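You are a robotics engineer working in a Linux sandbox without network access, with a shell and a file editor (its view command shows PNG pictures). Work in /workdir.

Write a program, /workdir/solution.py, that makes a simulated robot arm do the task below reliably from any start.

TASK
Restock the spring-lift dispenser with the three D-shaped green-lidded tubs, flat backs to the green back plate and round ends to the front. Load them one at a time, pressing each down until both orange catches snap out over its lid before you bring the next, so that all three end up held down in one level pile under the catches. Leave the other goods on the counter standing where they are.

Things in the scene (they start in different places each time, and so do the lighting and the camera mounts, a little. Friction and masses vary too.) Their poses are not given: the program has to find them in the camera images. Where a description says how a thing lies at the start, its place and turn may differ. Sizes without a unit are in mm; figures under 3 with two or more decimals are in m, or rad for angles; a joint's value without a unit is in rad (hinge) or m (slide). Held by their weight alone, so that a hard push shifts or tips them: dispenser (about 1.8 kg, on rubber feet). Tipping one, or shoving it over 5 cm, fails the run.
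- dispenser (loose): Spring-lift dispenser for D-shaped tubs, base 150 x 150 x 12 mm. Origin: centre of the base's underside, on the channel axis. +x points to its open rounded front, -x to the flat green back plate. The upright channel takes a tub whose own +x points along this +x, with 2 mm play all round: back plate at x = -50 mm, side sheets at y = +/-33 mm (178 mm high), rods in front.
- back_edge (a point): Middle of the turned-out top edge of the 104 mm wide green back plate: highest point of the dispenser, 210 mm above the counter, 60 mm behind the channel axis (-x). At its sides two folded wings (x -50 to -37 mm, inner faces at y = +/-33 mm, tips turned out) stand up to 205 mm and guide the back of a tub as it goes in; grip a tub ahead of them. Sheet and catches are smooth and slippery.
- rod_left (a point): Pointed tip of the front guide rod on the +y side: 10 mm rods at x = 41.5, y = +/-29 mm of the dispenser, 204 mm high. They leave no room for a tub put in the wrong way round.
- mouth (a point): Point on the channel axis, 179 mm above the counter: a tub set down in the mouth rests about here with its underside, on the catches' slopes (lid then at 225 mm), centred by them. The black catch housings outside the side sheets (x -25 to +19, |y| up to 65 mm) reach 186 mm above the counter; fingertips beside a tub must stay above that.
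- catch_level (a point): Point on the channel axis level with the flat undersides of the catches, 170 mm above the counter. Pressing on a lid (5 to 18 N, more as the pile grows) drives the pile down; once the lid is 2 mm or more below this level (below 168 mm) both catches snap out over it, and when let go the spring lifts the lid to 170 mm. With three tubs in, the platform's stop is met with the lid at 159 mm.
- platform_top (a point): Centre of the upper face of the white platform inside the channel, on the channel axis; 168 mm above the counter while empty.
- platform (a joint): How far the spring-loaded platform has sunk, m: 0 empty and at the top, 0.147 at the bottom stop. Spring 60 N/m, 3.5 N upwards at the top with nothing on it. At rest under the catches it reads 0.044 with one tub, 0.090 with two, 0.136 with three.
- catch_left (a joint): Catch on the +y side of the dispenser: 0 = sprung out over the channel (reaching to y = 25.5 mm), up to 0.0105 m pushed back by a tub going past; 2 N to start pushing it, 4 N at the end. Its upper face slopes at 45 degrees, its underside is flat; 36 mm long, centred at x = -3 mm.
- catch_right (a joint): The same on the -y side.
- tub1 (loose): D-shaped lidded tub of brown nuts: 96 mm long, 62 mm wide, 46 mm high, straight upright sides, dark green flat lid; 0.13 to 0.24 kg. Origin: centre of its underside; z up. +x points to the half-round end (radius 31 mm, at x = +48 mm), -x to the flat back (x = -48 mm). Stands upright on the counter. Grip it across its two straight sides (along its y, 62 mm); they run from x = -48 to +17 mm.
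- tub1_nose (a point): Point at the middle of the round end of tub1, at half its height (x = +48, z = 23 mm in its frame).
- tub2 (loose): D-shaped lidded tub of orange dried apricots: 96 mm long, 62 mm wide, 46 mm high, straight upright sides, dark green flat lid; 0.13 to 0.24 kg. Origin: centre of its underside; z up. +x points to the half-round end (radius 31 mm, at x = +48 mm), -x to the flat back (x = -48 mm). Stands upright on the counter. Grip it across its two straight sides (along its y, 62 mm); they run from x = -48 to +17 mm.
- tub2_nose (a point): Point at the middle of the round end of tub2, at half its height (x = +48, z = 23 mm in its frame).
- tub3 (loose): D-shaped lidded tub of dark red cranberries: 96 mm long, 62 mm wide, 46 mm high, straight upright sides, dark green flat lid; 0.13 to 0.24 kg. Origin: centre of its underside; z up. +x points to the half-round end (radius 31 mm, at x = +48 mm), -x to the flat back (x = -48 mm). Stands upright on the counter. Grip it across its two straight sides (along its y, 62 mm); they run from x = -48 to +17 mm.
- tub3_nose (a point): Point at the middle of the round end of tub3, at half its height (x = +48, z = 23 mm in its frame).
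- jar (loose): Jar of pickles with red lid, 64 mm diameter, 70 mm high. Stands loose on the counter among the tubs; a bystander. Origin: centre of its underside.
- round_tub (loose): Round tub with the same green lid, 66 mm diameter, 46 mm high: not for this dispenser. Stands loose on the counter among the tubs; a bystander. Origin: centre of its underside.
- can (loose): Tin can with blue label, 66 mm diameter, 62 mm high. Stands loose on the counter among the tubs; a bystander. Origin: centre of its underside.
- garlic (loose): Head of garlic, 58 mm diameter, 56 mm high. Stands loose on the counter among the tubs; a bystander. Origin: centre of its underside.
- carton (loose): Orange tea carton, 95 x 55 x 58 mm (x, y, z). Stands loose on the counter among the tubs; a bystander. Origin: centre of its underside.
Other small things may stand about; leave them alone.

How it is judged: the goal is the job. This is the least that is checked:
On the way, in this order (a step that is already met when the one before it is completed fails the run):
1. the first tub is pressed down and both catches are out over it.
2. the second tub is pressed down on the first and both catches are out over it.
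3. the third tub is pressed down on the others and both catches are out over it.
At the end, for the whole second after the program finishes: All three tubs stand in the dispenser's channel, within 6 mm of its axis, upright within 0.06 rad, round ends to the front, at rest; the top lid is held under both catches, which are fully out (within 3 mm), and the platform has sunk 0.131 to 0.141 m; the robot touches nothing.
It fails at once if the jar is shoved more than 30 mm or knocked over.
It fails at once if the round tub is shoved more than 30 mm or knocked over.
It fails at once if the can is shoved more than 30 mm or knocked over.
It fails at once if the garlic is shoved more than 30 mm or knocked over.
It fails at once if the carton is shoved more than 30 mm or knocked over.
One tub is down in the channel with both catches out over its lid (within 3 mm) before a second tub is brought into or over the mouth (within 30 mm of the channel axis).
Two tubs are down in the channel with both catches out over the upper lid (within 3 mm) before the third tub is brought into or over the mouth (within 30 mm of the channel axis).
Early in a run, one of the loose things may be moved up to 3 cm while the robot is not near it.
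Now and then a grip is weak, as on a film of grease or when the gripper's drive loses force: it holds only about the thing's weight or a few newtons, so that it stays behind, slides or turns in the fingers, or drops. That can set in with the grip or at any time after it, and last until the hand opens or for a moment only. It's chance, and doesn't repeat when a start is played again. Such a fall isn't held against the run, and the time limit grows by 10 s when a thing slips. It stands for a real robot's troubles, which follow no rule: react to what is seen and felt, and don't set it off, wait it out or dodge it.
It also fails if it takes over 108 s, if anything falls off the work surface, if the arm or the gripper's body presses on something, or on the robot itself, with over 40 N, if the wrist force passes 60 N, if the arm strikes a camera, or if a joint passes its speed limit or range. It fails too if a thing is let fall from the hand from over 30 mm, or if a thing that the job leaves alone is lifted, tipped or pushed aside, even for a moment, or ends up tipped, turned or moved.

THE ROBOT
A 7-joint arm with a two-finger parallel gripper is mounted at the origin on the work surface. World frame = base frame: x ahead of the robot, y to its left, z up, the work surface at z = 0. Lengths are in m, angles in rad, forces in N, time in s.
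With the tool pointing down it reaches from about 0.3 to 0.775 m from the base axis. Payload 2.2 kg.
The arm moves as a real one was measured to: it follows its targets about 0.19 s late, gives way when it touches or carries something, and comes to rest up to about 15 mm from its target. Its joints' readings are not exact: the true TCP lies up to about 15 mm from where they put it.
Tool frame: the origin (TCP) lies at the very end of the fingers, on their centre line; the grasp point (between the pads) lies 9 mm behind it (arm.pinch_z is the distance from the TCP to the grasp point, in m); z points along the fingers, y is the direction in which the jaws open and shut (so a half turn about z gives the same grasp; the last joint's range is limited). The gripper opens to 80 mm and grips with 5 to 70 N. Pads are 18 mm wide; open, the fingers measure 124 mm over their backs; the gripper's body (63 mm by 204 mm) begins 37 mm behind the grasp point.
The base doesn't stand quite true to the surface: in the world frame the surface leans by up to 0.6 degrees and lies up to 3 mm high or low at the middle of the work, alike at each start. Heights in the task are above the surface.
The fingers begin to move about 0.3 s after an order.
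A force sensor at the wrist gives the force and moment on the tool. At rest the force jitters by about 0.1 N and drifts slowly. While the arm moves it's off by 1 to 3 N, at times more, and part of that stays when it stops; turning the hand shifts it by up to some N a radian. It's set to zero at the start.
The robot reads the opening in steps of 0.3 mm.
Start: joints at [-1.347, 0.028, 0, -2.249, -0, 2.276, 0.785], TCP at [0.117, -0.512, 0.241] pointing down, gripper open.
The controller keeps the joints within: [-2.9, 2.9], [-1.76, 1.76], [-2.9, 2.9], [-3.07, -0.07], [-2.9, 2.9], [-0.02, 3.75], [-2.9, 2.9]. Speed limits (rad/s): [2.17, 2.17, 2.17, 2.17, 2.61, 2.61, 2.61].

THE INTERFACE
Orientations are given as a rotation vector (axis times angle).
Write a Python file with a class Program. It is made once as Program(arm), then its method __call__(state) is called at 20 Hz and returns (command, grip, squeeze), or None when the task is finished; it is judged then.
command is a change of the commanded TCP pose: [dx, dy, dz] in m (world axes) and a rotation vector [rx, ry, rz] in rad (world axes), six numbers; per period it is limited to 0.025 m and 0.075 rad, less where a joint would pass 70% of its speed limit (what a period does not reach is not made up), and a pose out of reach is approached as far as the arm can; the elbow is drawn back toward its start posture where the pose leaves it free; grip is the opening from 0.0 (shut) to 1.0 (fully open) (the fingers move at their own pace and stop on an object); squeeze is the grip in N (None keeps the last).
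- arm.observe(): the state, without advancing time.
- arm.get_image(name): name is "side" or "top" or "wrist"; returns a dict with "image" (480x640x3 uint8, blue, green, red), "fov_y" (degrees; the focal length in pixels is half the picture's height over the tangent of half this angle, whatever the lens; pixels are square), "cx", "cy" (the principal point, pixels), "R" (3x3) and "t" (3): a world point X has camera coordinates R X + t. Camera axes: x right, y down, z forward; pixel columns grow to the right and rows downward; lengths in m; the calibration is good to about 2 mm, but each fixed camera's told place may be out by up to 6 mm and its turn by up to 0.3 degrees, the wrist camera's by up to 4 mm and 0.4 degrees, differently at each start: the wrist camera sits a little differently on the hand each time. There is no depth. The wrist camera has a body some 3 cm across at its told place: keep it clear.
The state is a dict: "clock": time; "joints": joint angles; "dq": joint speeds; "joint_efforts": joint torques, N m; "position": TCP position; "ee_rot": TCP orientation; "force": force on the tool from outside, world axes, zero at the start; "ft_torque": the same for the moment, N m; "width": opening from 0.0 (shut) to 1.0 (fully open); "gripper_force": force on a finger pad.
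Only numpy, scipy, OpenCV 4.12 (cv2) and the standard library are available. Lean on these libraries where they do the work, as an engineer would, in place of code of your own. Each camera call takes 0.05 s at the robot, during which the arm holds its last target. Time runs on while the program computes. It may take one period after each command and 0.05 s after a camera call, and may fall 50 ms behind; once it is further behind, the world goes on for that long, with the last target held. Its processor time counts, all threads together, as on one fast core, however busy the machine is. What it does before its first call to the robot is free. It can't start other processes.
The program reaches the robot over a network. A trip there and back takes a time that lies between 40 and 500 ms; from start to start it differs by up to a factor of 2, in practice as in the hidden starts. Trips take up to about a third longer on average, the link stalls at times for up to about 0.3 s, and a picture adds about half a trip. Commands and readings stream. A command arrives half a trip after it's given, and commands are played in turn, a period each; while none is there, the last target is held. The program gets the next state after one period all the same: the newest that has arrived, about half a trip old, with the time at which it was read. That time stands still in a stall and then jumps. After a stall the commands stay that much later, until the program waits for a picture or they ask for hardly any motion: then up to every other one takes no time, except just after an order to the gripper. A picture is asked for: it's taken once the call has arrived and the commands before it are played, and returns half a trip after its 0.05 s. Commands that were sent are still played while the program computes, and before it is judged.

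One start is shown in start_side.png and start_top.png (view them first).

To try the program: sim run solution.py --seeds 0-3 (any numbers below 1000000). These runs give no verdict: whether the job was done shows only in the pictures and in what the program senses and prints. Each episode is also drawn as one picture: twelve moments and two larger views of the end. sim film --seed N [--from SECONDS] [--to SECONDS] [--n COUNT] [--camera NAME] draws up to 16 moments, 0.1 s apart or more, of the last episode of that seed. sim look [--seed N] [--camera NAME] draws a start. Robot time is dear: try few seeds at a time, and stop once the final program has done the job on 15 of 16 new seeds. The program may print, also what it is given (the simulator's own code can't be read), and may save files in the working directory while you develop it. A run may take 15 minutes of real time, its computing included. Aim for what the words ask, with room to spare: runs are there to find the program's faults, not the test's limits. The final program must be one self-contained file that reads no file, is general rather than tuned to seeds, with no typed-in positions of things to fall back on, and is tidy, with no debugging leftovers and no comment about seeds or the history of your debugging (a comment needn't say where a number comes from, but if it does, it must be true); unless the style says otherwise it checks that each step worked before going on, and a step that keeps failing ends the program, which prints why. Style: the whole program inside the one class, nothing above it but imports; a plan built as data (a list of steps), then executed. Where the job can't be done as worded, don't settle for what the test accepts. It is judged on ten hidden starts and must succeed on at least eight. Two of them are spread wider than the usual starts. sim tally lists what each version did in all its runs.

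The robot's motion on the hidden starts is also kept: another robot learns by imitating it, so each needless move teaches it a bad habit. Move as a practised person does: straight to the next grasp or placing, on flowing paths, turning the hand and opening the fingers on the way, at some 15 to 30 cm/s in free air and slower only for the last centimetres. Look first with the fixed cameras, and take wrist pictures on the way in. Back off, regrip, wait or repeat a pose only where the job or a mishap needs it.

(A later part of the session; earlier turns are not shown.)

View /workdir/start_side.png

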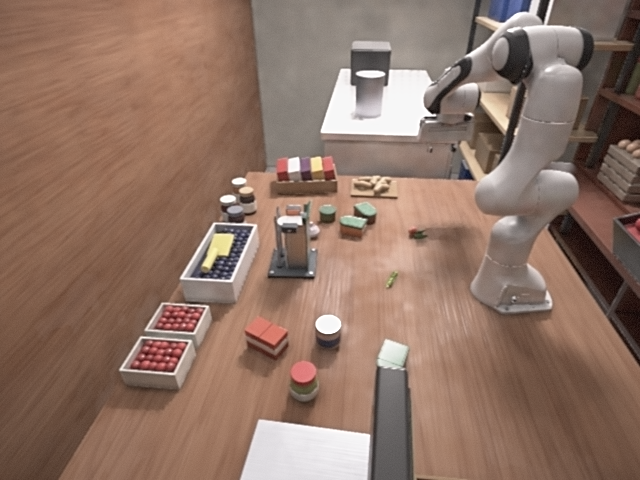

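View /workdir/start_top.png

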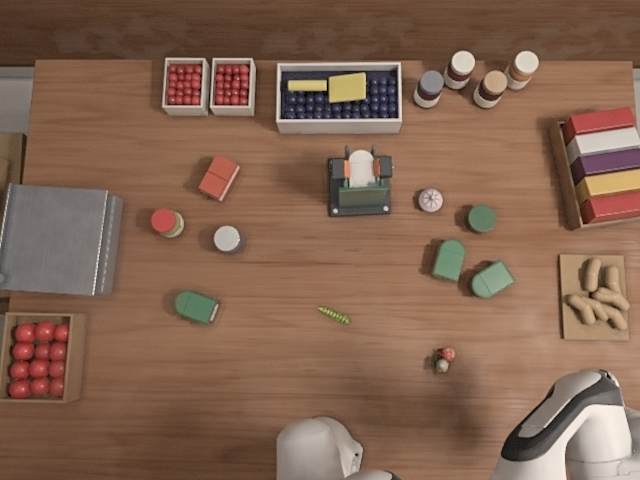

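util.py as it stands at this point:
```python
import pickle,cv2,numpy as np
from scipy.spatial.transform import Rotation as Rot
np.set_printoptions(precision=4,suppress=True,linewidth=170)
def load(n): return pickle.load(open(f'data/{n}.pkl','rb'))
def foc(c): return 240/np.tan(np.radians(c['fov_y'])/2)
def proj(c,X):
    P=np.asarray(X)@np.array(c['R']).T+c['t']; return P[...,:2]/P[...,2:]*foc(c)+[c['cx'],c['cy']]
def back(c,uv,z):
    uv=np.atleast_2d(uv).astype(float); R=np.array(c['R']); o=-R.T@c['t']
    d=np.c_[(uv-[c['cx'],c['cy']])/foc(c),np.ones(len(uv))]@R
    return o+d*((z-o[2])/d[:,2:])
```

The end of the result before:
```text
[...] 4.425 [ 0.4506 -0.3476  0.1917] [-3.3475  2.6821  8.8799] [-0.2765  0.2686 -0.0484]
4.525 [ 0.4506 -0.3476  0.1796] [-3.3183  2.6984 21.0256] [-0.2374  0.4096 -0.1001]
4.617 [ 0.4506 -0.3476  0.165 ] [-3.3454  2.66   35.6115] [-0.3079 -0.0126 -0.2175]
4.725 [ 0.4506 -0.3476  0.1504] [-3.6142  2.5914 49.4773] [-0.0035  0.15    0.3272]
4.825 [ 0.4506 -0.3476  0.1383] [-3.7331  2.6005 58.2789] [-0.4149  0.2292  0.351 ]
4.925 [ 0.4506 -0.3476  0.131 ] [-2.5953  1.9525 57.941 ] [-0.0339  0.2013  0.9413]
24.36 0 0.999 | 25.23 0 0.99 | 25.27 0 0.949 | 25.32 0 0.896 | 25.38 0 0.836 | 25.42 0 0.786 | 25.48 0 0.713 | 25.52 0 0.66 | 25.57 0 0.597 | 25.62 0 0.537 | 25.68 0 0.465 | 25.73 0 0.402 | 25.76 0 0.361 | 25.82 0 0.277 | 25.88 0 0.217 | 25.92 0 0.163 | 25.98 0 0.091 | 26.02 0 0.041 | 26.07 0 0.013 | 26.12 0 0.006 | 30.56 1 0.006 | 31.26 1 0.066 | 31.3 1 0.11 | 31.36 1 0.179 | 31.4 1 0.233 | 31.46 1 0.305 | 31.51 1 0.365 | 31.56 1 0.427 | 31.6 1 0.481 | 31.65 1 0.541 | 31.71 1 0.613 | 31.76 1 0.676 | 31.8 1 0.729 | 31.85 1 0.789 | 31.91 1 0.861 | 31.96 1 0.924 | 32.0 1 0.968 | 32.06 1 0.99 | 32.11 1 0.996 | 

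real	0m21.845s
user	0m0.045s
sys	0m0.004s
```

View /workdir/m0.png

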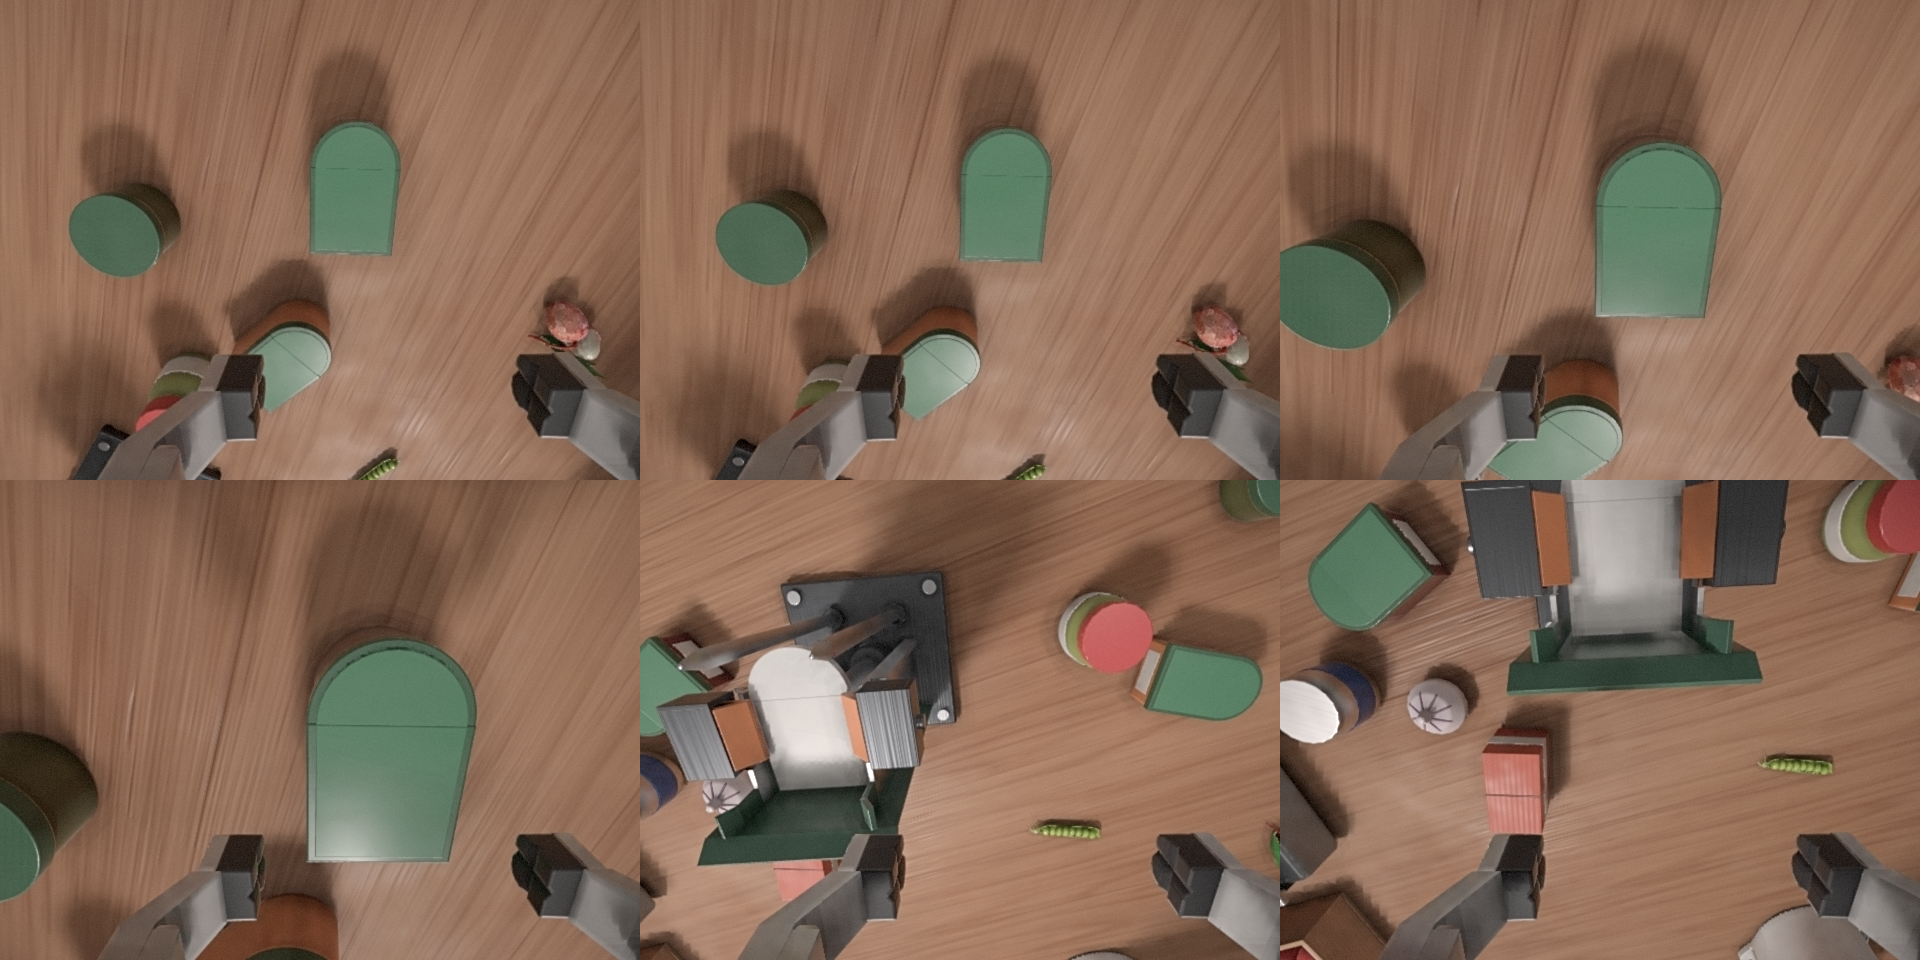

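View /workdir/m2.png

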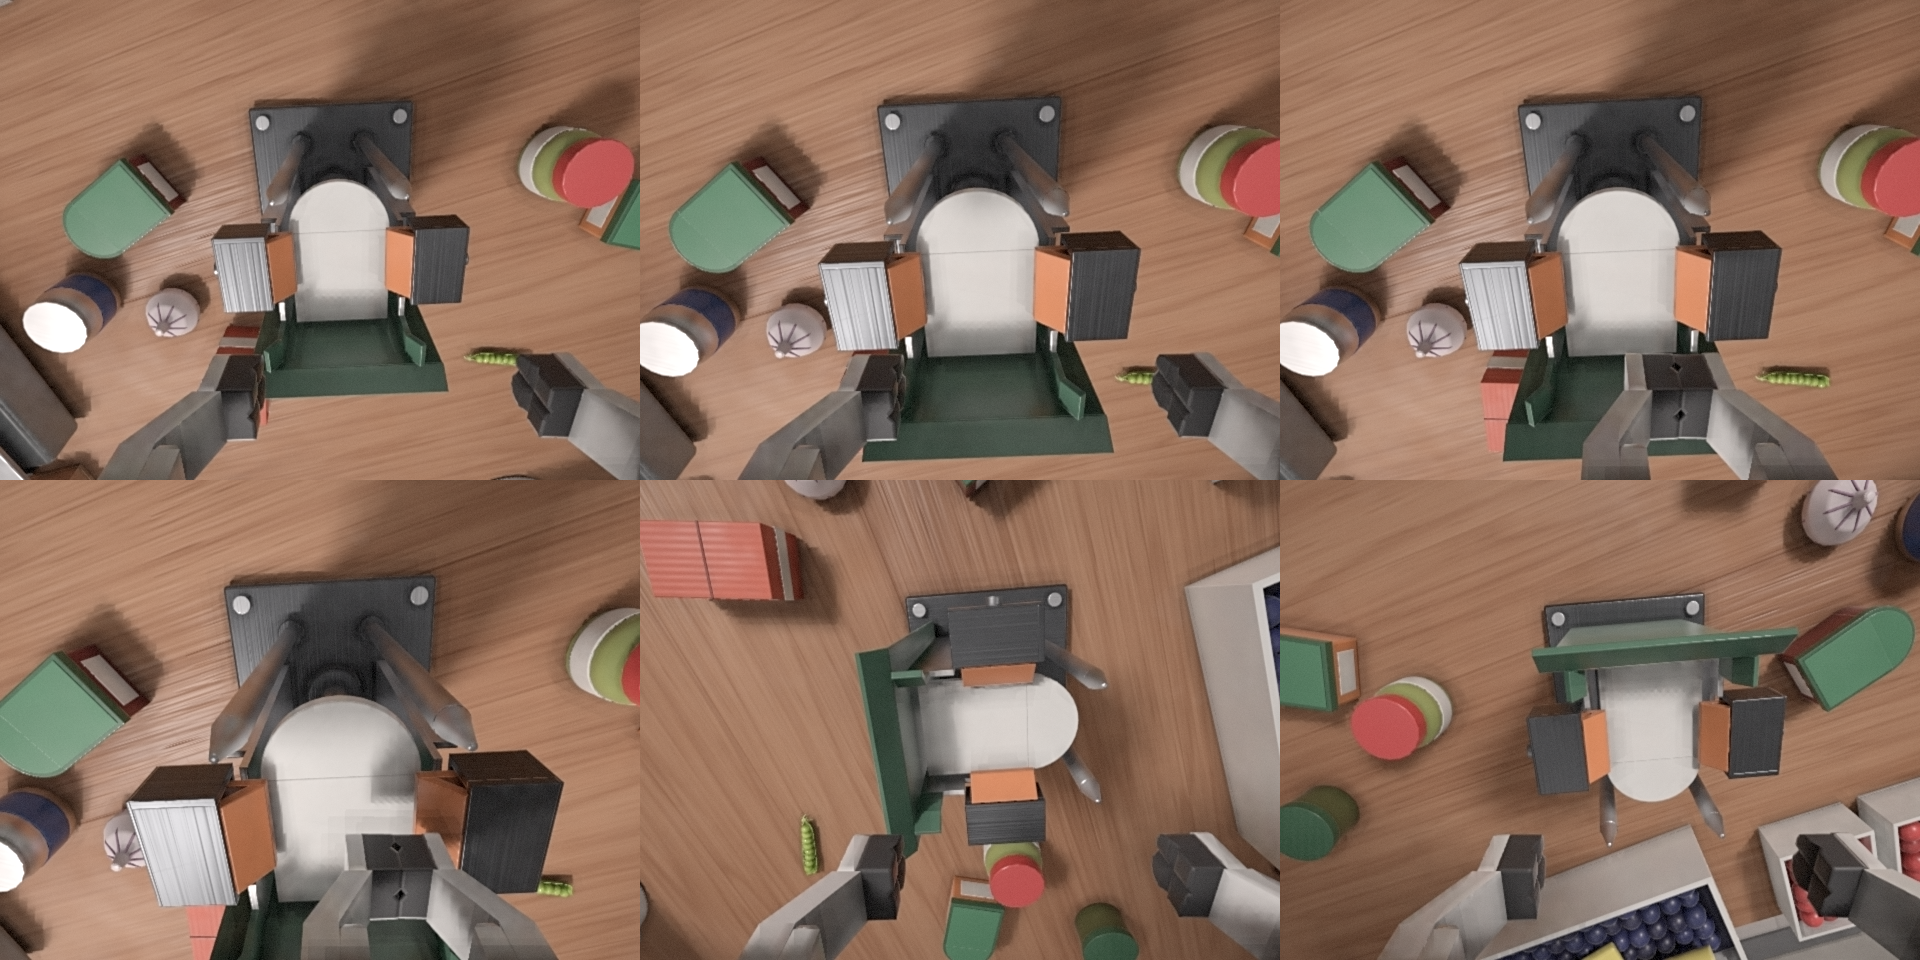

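```bash
cd /workdir; python3 -c "import matplotlib" ; cat >> util.py <<'E'
DH=[(0,.333,0),(0,0,-1),(0,.316,1),(.0825,0,1),(-.0825,.384,-1),(0,0,1),(.088,0,1)]
def fk(q,L=.2194):
    T=np.eye(4);Z=[];O=[]
    for (a,d,al),t in zip(DH,q):
        ca,sa=(1,0) if al==0 else (0,al); c,s=np.cos(t),np.sin(t)
        T=T@np.array([[c,-s,0,a],[s*ca,c*ca,-sa,-d*sa],[s*sa,c*sa,ca,d*ca],[0,0,0,1]]);Z.append(T[:3,2]);O.append(T[:3,3])
    p=T[:3,3]+L*T[:3,2]; R=T[:3,:3]@Rot.from_euler('z',-np.pi/4).as_matrix()
    Z=np.array(Z);return p,R,np.vstack([np.cross(Z,p-np.array(O)).T,Z.T])
def plot(t,rows,f='w.png',h=170,w=1800):
    out=[]
    for name,ys in rows:
        im=np.full((h,w,3),255,np.uint8); ys=[np.asarray(y,float) for y in ys]; lo=min(y.min() for y in ys);hi=max(y.max() for y in ys)+1e-9
        X=lambda t_:(t_-t[0])/(t[-1]-t[0])*(w-1); Y=lambda y:h-3-(y-lo)/(hi-lo)*(h-6)
        for s in range(int(t[0])+1,int(t[-1])+1):
            cv2.line(im,(int(X(s)),0),(int(X(s)),h),(225,225,225)); cv2.putText(im,str(s),(int(X(s)),h-4),0,.35,(90,90,90))
        cv2.line(im,(0,int(Y(0))),(w,int(Y(0))),(170,170,170)) if lo<0<hi else 0
        for y,c in zip(ys,[(0,0,220),(0,150,0),(220,0,0),(0,0,0)]): cv2.polylines(im,[np.c_[X(t),Y(y)].astype(np.int32)],False,c,1,cv2.LINE_AA)
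        cv2.putText(im,f'{name} [{lo:.4g},{hi:.4g}]',(3,14),0,.5,(0,0,0)); im[-1]=0; out.append(im)
    cv2.imwrite(f,np.vstack(out))
E
cat > a1.py <<'E'
from util import *
L,I=load('f0')
for l in L[::150]:
    p,R,J=fk(l['joints']); print((p-l['position'])*1e3,(Rot.from_matrix(R)*Rot.from_rotvec(l['ee_rot']).inv()).as_rotvec(),l['joints'])
for c in I[1:]:
    s=c['st'];R=Rot.from_rotvec(s['ee_rot']).as_matrix(); Rc=np.array(c['R']); print(R.T@(-Rc.T@c['t']-s['position'])*1e3,Rot.from_matrix(R.T@Rc.T).as_rotvec())
q=L[0]['joints'].copy();Q=[]
for l in L:
    for i in range(4):
        p,R,J=fk(q); e=np.r_[l['cmd']-p,(Rot.from_rotvec(l['cR'])*Rot.from_matrix(R).inv()).as_rotvec()]
        q=q+np.linalg.solve(np.vstack([J,[0,0,1,0,0,0,0]]),np.r_[e,l['joints'][2]-q[2]])
    Q.append(q)
Q=np.array(Q);M=np.array([l['joints'] for l in L]);t=np.array([l['clock'] for l in L])
plot(t,[(f'j{j+1}',[np.clip(Q[:,j]-M[:,j],-.025,.025),np.clip(np.gradient(Q[:,j]),-.025,.025)]) for j in range(7)])
# distortion from planar matches
from scipy.optimize import least_squares
S=cv2.SIFT_create(contrastThreshold=.01);F=[S.detectAndCompute(cv2.cvtColor(c['image'],6),None) for c in I]
pairs=[]
for a,b in [(6,10),(7,10),(8,10),(9,10),(6,7),(7,8),(3,4),(10,13),(10,14),(14,15)]:
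    m=[x for x,y in cv2.BFMatcher().knnMatch(F[a][1],F[b][1],k=2) if x.distance<.8*y.distance]
    A=np.array([F[a][0][x.queryIdx].pt for x in m]);B=np.array([F[b][0][x.trainIdx].pt for x in m])
    ok=np.linalg.norm(back(I[a],A,0)-back(I[b],B,0),axis=1)<.02
    if ok.sum()<10: continue
    A,B=A[ok],B[ok];H,i=cv2.findHomography(A,B,cv2.RANSAC,3);i=i.ravel()>0;pairs.append((A[i],B[i]));print(a,b,i.sum())
c=I[2]
for k in np.arange(-.06,.12,.015):
    def u(A): x=(A-[c['cx'],c['cy']])/foc(c); return x*(1+k*(x**2).sum(1,keepdims=True))*foc(c)
    r=[]
    for A,B in pairs:
        H,_=cv2.findHomography(u(A),u(B),cv2.LMEDS); r+=list(np.linalg.norm(cv2.perspectiveTransform(u(A)[None],H)[0]-u(B),axis=1))
    print(round(k,3),np.median(r),np.mean(np.minimum(r,1.5)))
E
python3 a1.py
```

View /workdir/w.png

```text
[ 0.0001 -0.0003 -0.2   ] [-0.  0.  0.] [-1.347   0.0266  0.0001 -2.2481  0.      2.2765  0.7854]
[-0.0008 -0.0027 -0.2   ] [0. 0. 0.] [-0.6984  0.249   0.0427 -2.1083 -0.0336  2.3617  1.4111]
[ 0.0025  0.0024 -0.2   ] [-0. -0.  0.] [ 0.2011  0.294   0.0939 -1.815  -0.0227  2.1233  1.4082]
[-0.0027 -0.0029 -0.2   ] [0. 0. 0.] [ 0.1325  0.2027  0.0148 -2.037  -0.0192  2.2241  1.2556]
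[ 0.0031 -0.0008 -0.2   ] [-0.  0.  0.] [ 0.0962  0.1568  0.0577 -2.0119 -0.0184  2.1829 -0.9698]
[ 76.8821 -18.6021 -92.4991] [-0.2823 -0.2816  1.5526]
[ 77.2743  -9.0711 -94.6865] [-0.2828 -0.2799  1.5552]
[ 76.8441 -18.5644 -92.5218] [-0.2819 -0.2832  1.5524]
[ 76.886  -18.5855 -92.5145] [-0.2821 -0.2828  1.5526]
[ 76.8917 -18.5795 -92.4969] [-0.2822 -0.2823  1.5526]
[ 76.8641 -18.6244 -92.5122] [-0.2822 -0.2818  1.5526]
[ 76.9021 -18.6163 -92.4929] [-0.2825 -0.281   1.5527]
[ 76.8439 -18.6123 -92.4881] [-0.2821 -0.2829  1.5523]
[ 76.8809 -18.6074 -92.5039] [-0.2823 -0.2816  1.5526]
[ 76.8841 -18.604  -92.5035] [-0.2823 -0.2815  1.5526]
[ 76.8864 -18.5969 -92.5024] [-0.2823 -0.2816  1.5526]
[ 76.8864 -18.5954 -92.4975] [-0.2823 -0.2816  1.5526]
[ 76.8813 -18.6029 -92.498 ] [-0.2823 -0.2816  1.5526]
[ 76.8849 -18.5911 -92.5021] [-0.2823 -0.2816  1.5527]
[ 77.099  -18.2086 -92.5178] [-0.2824 -0.2813  1.5525]
6 10 83
7 10 34
8 10 52
9 10 106
6 7 33
7 8 12
3 4 51
10 13 96
10 14 21
14 15 16
-0.06 1.2173875990281622 1.078477751701787
-0.045 1.1668980614433975 1.0558973341265663
-0.03 1.1227856839679409 1.0384364840183564
-0.015 1.1176950271032706 1.0301193648918539
0.0 1.1679660662879354 1.046960022047491
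0.015 1.2166904163915022 1.0625333580956284
0.03 1.288270649758088 1.0877295115615704
0.045 1.296340821373006 1.1041031824653822
0.06 1.3232577818879014 1.119765165859889
0.075 1.3838075825953142 1.1372418490658356
0.09 1.4395621487352313 1.152863504714756
0.105 1.4994507502015562 1.163887839284822
Traceback (most recent call last):
  File "<string>", line 1, in <module>
    import matplotlib
ModuleNotFoundError: No module named 'matplotlib'
```

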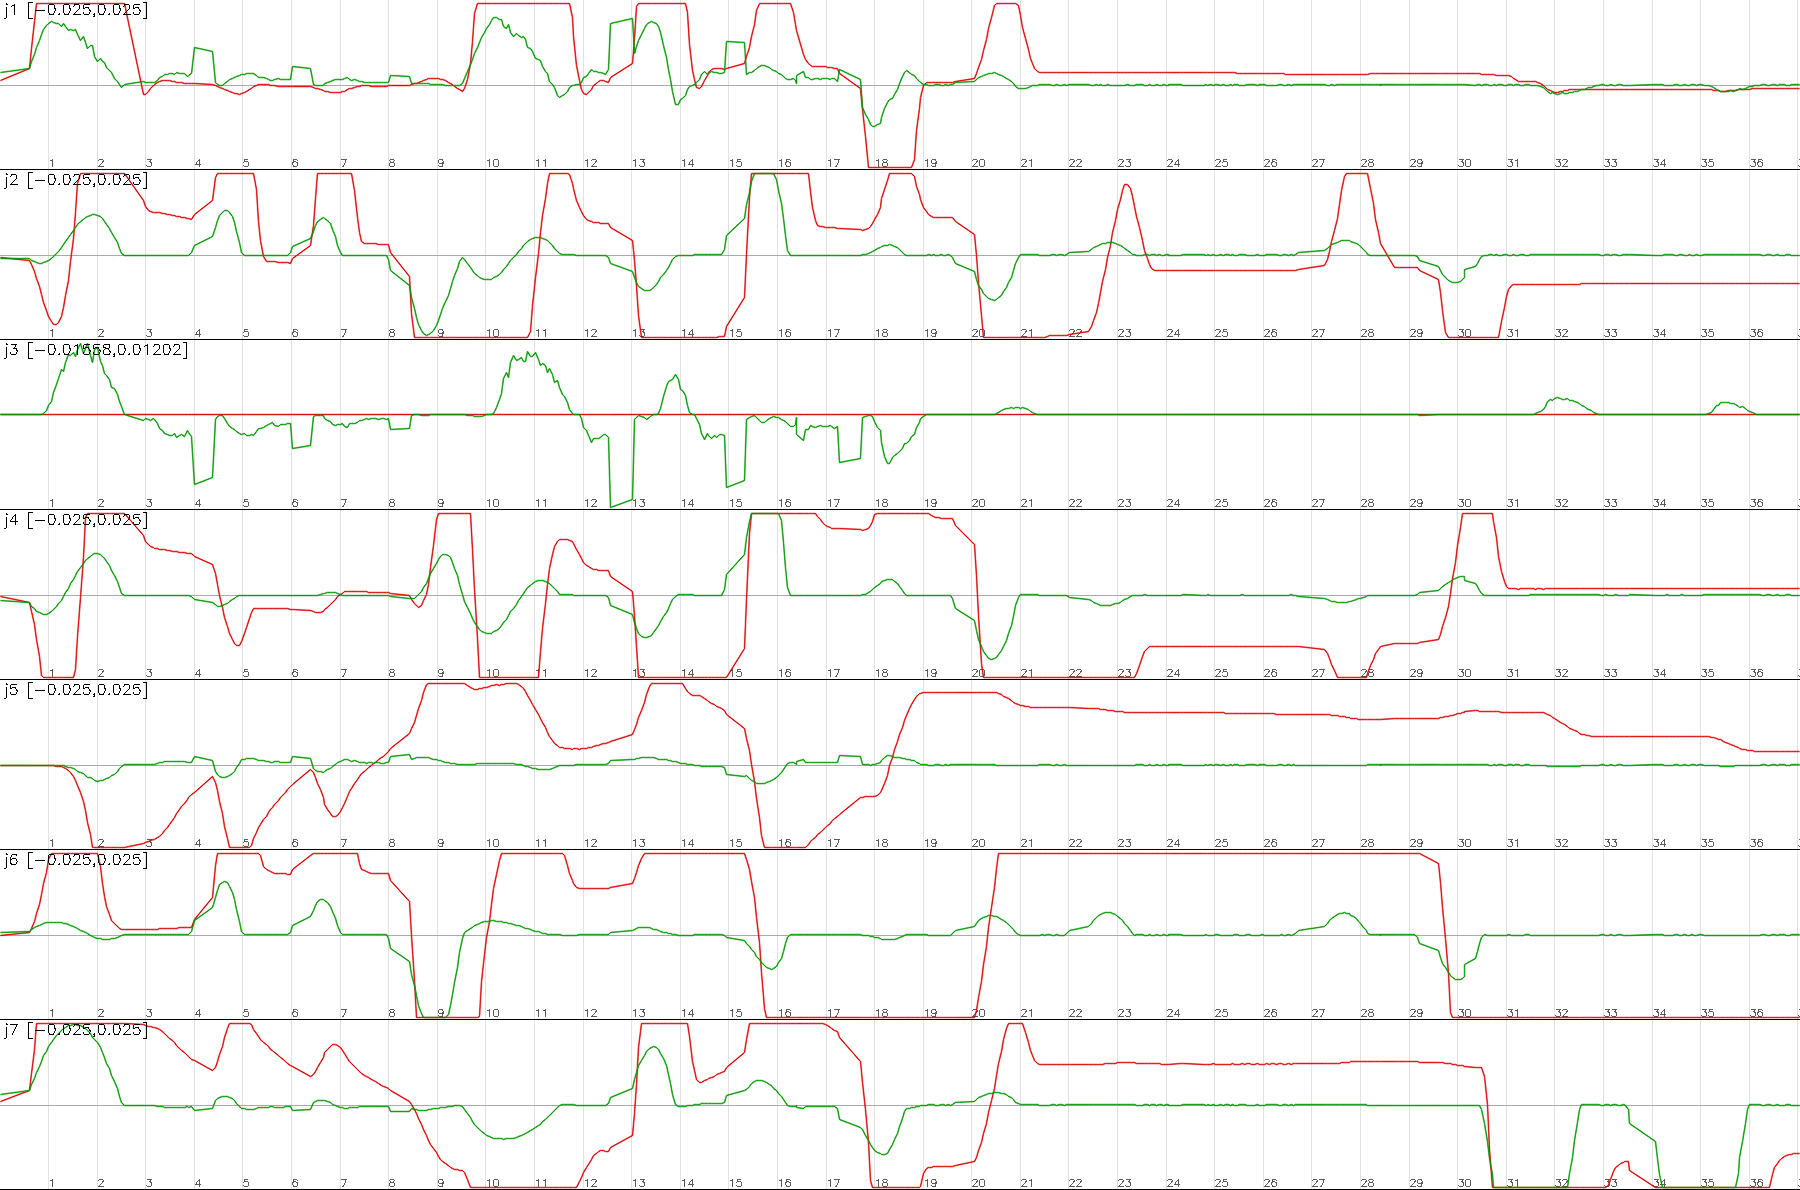

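```bash
cd /workdir; python3 -c "
from util import *
L,I=load('f0')
z=lambda i,u,v:cv2.resize(I[i]['image'][v:v+240,u:u+320],None,fx=3,fy=3,interpolation=cv2.INTER_CUBIC)
cv2.imwrite('w.png',np.vstack([np.hstack([z(13,100,200),z(11,200,225)]),np.hstack([z(14,200,130),z(15,320,110)])]))
t=np.array([l['clock'] for l in L]);C=np.array([l['cmd'] for l in L]);P=np.array([l['position'] for l in L])
from scipy.signal import lfilter
tt=np.arange(0,39,.01)
for tau in (.03,.06,.09,.12,.15,.19):
  a=np.exp(-.01/tau); c=C[np.clip(np.searchsorted(t,tt,'right')-1,0,None)]; c=lfilter([1-a],[1,-a],c-c[0],axis=0)+c[0]
  r=[(np.sqrt(np.mean((np.array([np.interp(t-d,tt,c[:,k]) for k in range(3)]).T-P)**2)),d) for d in np.arange(0,.5,.01)]
  print(tau,min(r))
"
```

View /workdir/w.png

```text
0.03 (np.float64(0.003539602080258253), np.float64(0.41000000000000003))
0.06 (np.float64(0.0035048464762865183), np.float64(0.38))
0.09 (np.float64(0.003509977114338297), np.float64(0.35000000000000003))
0.12 (np.float64(0.003547763470282633), np.float64(0.32))
0.15 (np.float64(0.0036198555102897705), np.float64(0.3))
0.19 (np.float64(0.0037904110947399425), np.float64(0.26))
```

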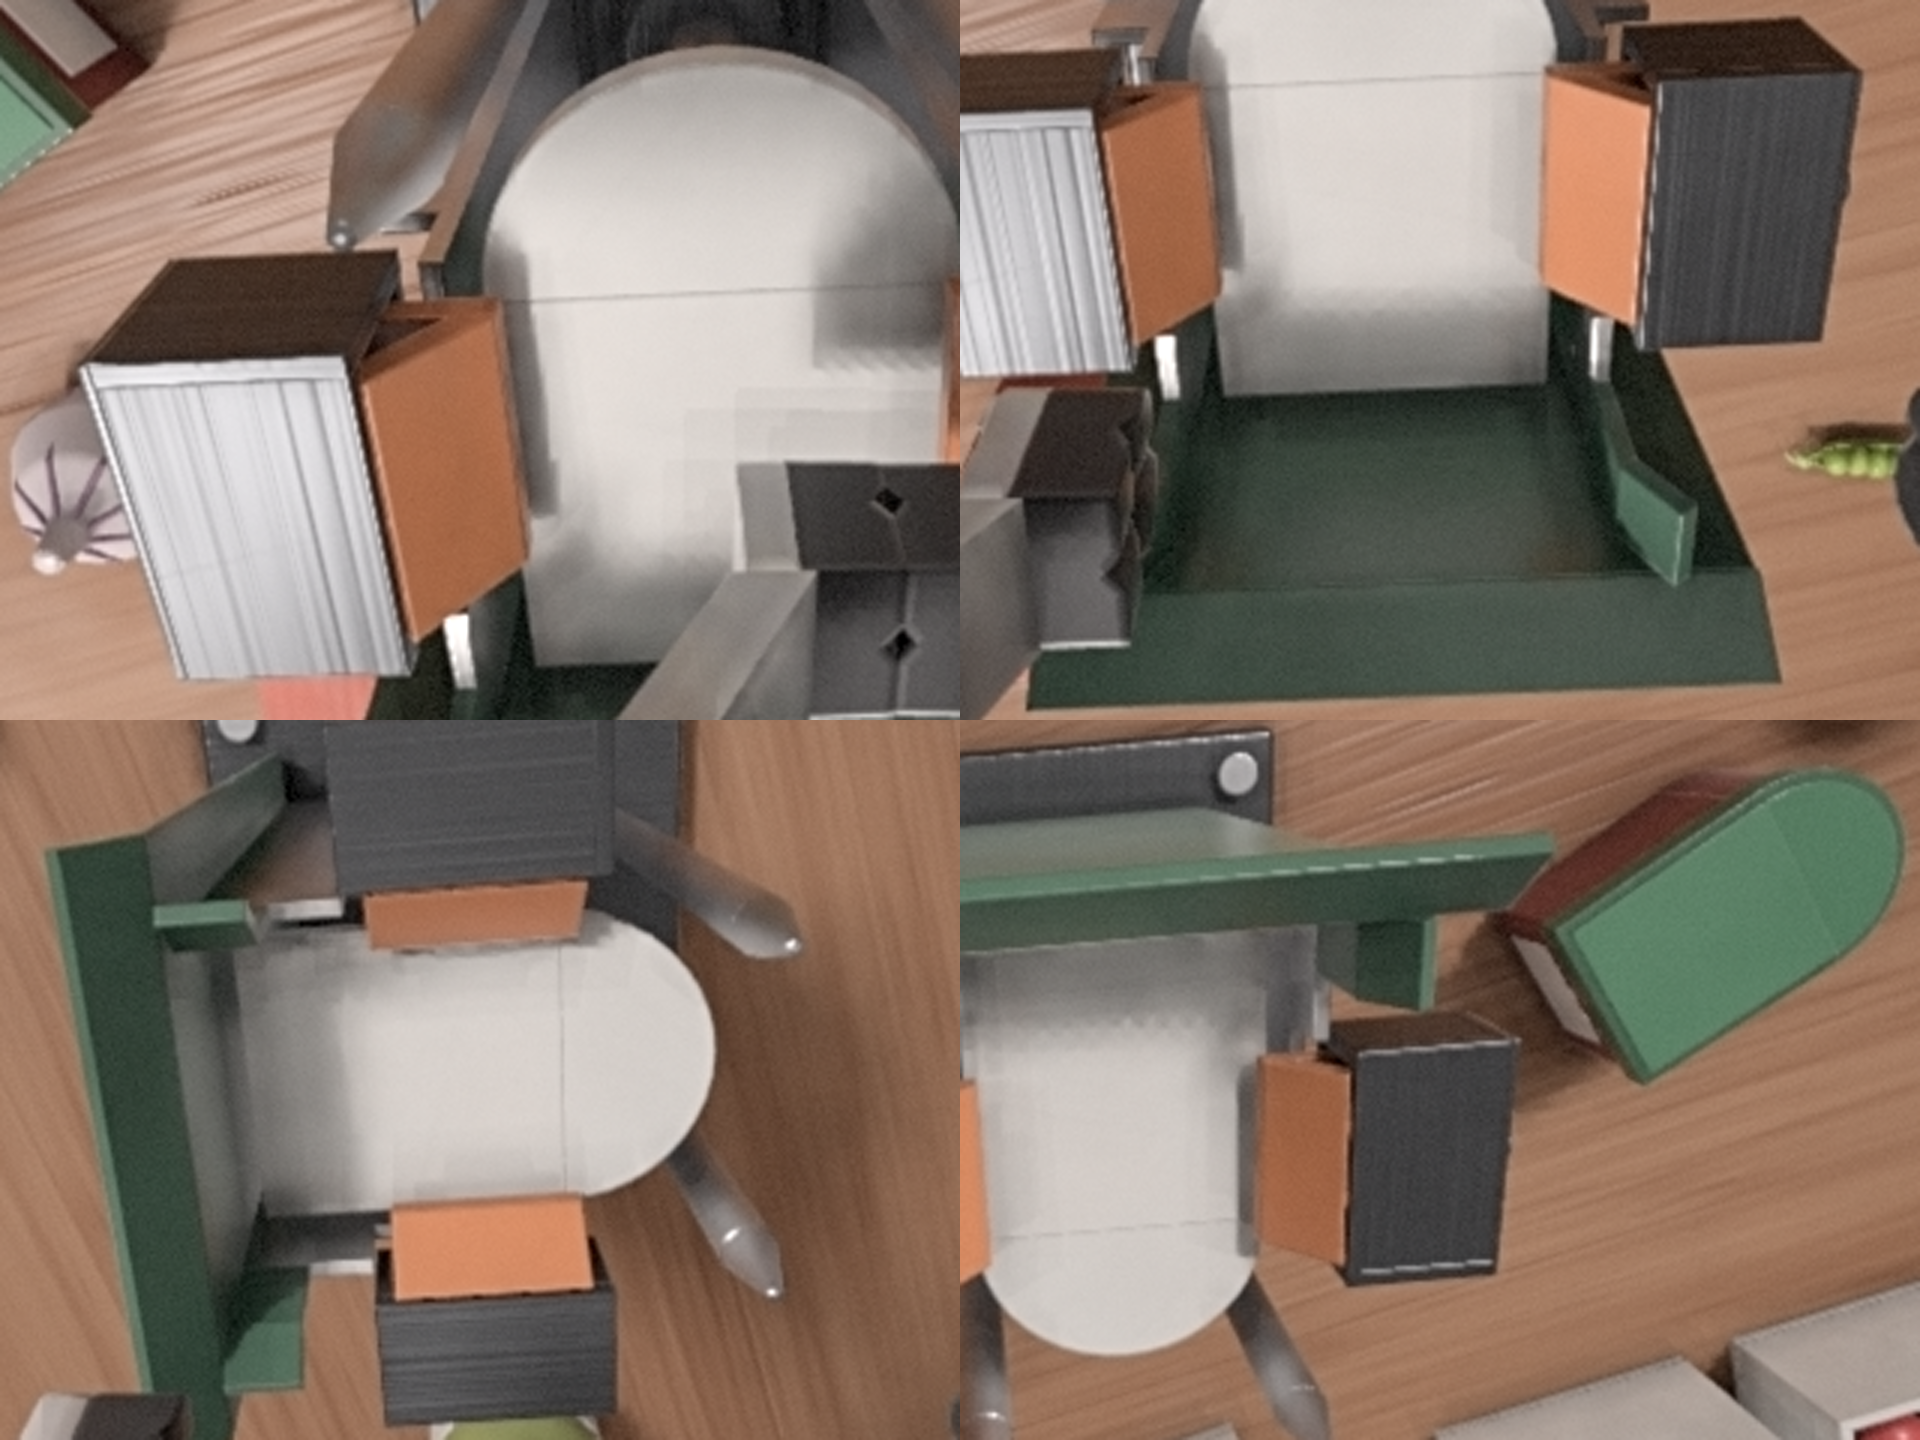

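```bash
cd /workdir; cat > a2.py <<'E'
from util import *
from scipy.optimize import least_squares
L,I=load('f0')
def Z(o,*p,s=(0,0)): return [(np.array(q)-s+.5)/3-.5+o for q in p]
names=dict(hi=40,hb=163,ct=184,cy=39,cz=172,fx=-60,fz=210,kz=192,k=0,dx=0,dy=0)
def obs(g):
  return {13:(Z((100,200),(82,364),(352,358),(178,680),(412,676),(170,261),(397,252),(340,240),(502,299),(358,364),(413,642),(528,558))+[(225,108),(435,97),(563,302),(534,411),(540,271)],
   [(19,65,186),(19,g['hi'],186),(-25,65,186),(-25,g['hi'],186),(19,65,g['hb']),(19,g['hi'],g['hb']),(41.5,29,203),(15,25.5,170),(15,g['cy'],g['ct']),(-21,g['cy'],g['ct']),(-21,25.5,g['cz']),(75,75,12),(75,-75,12),(19,-65,186),(-25,-65,186),(19,-65,g['hb'])]),
  11:(Z((200,225),(1861,71),(1822,340),(1645,347),(1803,18),(1547,66),(1541,285),(1637,323),(1199,84),(1221,295),(1137,343),(1781,681),(1028,710),(1759,572),s=(960,0))+[(238,106),(421,97)],
   [(19,-65,186),(-25,-65,186),(-25,-g['hi'],186),(19,-65,g['hb']),(15,-25.5,170),(-21,-25.5,g['cz']),(-21,-g['cy'],g['ct']),(15,25.5,170),(-21,25.5,g['cz']),(-21,g['cy'],g['ct']),(g['fx'],-52,g['fz']),(g['fx'],52,g['fz']),(-50,-52,g['kz']),(75,75,12),(75,-75,12)]),
  14:(Z((200,130),(58,852),(145,835),(793,944),(773,1291),(386,1424),(617,1417),(617,1297),(374,1305),(393,1205),(582,1196),(612,875),(339,892),s=(0,720))+[(1067-640,586-480),(906-640,597-480)],
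   [(g['fx'],52,g['fz']),(-50,52,g['kz']),(41.5,29,203),(41.5,-29,203),(-25,-65,186),(19,-65,186),(19,-g['hi'],186),(-25,-g['hi'],186),(-21,-25.5,170),(15,-25.5,170),(19,g['hi'],186),(-25,g['hi'],186),(75,75,12),(-75,75,12)])}
def res(x):
  g=dict(zip(names,x[18:]));r=[]
  for j,(i,(uv,X)) in enumerate(obs(g).items()):
    p=x[6*j:6*j+6];c=I[i]; u=proj(c,Rot.from_rotvec(p[3:]).apply(np.array(X)/1e3)+p[:3]); n=(u-[c['cx'],c['cy']])/foc(c)
    r+=list((n*(1+g['k']*(n**2).sum(1,keepdims=True))*foc(c)+[c['cx'],c['cy']]-uv).ravel())
  return r
s=least_squares(res,[.575,.087,0,0,0,-.33]*3+list(names.values()));print(s.x[:18].reshape(3,6),dict(zip(names,s.x[18:].round(3))),s.fun.round(1))
ims=[]
for i in (0,1,2,3):
  c=load(f'p{i}')['wrist']; ims.append(cv2.resize(c['image'][340:480,90:640],None,fx=3,fy=3,interpolation=cv2.INTER_CUBIC))
cv2.imwrite('w.png',np.vstack(ims))
d=load('p0');c=d['wrist'];s=d['state']
X=np.array([(9,40,0),(9,-40,0),(9,40,-18),(9,-40,-18),(-9,40,-18),(-9,-40,-18)])/1e3
print((proj(c,Rot.from_rotvec(s['ee_rot']).apply(X)+s['position'])-[90,340])*3+1)
E
python3 a2.py
```

View /workdir/w.png

```text
[[ 0.5852  0.0908  0.0122 -0.0167 -0.0159 -0.2675]
 [ 0.5857  0.089   0.0105 -0.0248 -0.0215 -0.257 ]
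 [ 0.588   0.0858  0.0097 -0.0306 -0.0243 -0.2666]] {'hi': np.float64(37.835), 'hb': np.float64(166.699), 'ct': np.float64(183.551), 'cy': np.float64(37.77), 'cz': np.float64(172.488), 'fx': np.float64(-58.137), 'fz': np.float64(217.507), 'kz': np.float64(205.633), 'k': np.float64(-0.084), 'dx': np.float64(1263.427), 'dy': np.float64(-4456.811)} [-1.3 -0.6 -2.3 -0.5  2.9 -1.4  1.   0.3 -2.3  1.3 -0.9  1.8  1.2 -3.7  0.   0.3  0.5  4.   0.6 -2.4  1.6  1.  -1.5 -1.1  3.5  0.3  3.5  0.6  1.4 -0.5 -7.4  1.6  0.5
  0.3 -0.7  0.1 -1.4  1.5  0.7  0.6 -0.3  0.1  0.8 -1.5  0.3 -1.2  0.3 -0.2  0.5  0.1 -1.  -0.3 -0.1  0.   0.3  0.3  0.2 -0.3 -1.4  1.2  1.2 -0.3  0.2 -0.3 -1.  -0.4
  0.1  0.7  0.1  0.2  0.   1.1 -0.5 -1.  -0.1 -1.7  0.4  0.5 -0.1 -0.1 -0.7 -1.   1.4  0.3 -0.2  1.   1.  -0.1 -0.5  1. ]
[[1270.9601   -1.3503]
 [ 508.7245   -1.0277]
 [1371.4681  122.959 ]
 [ 472.0515  123.3815]
 [1329.8034  273.8187]
 [ 487.3408  274.262 ]]
```

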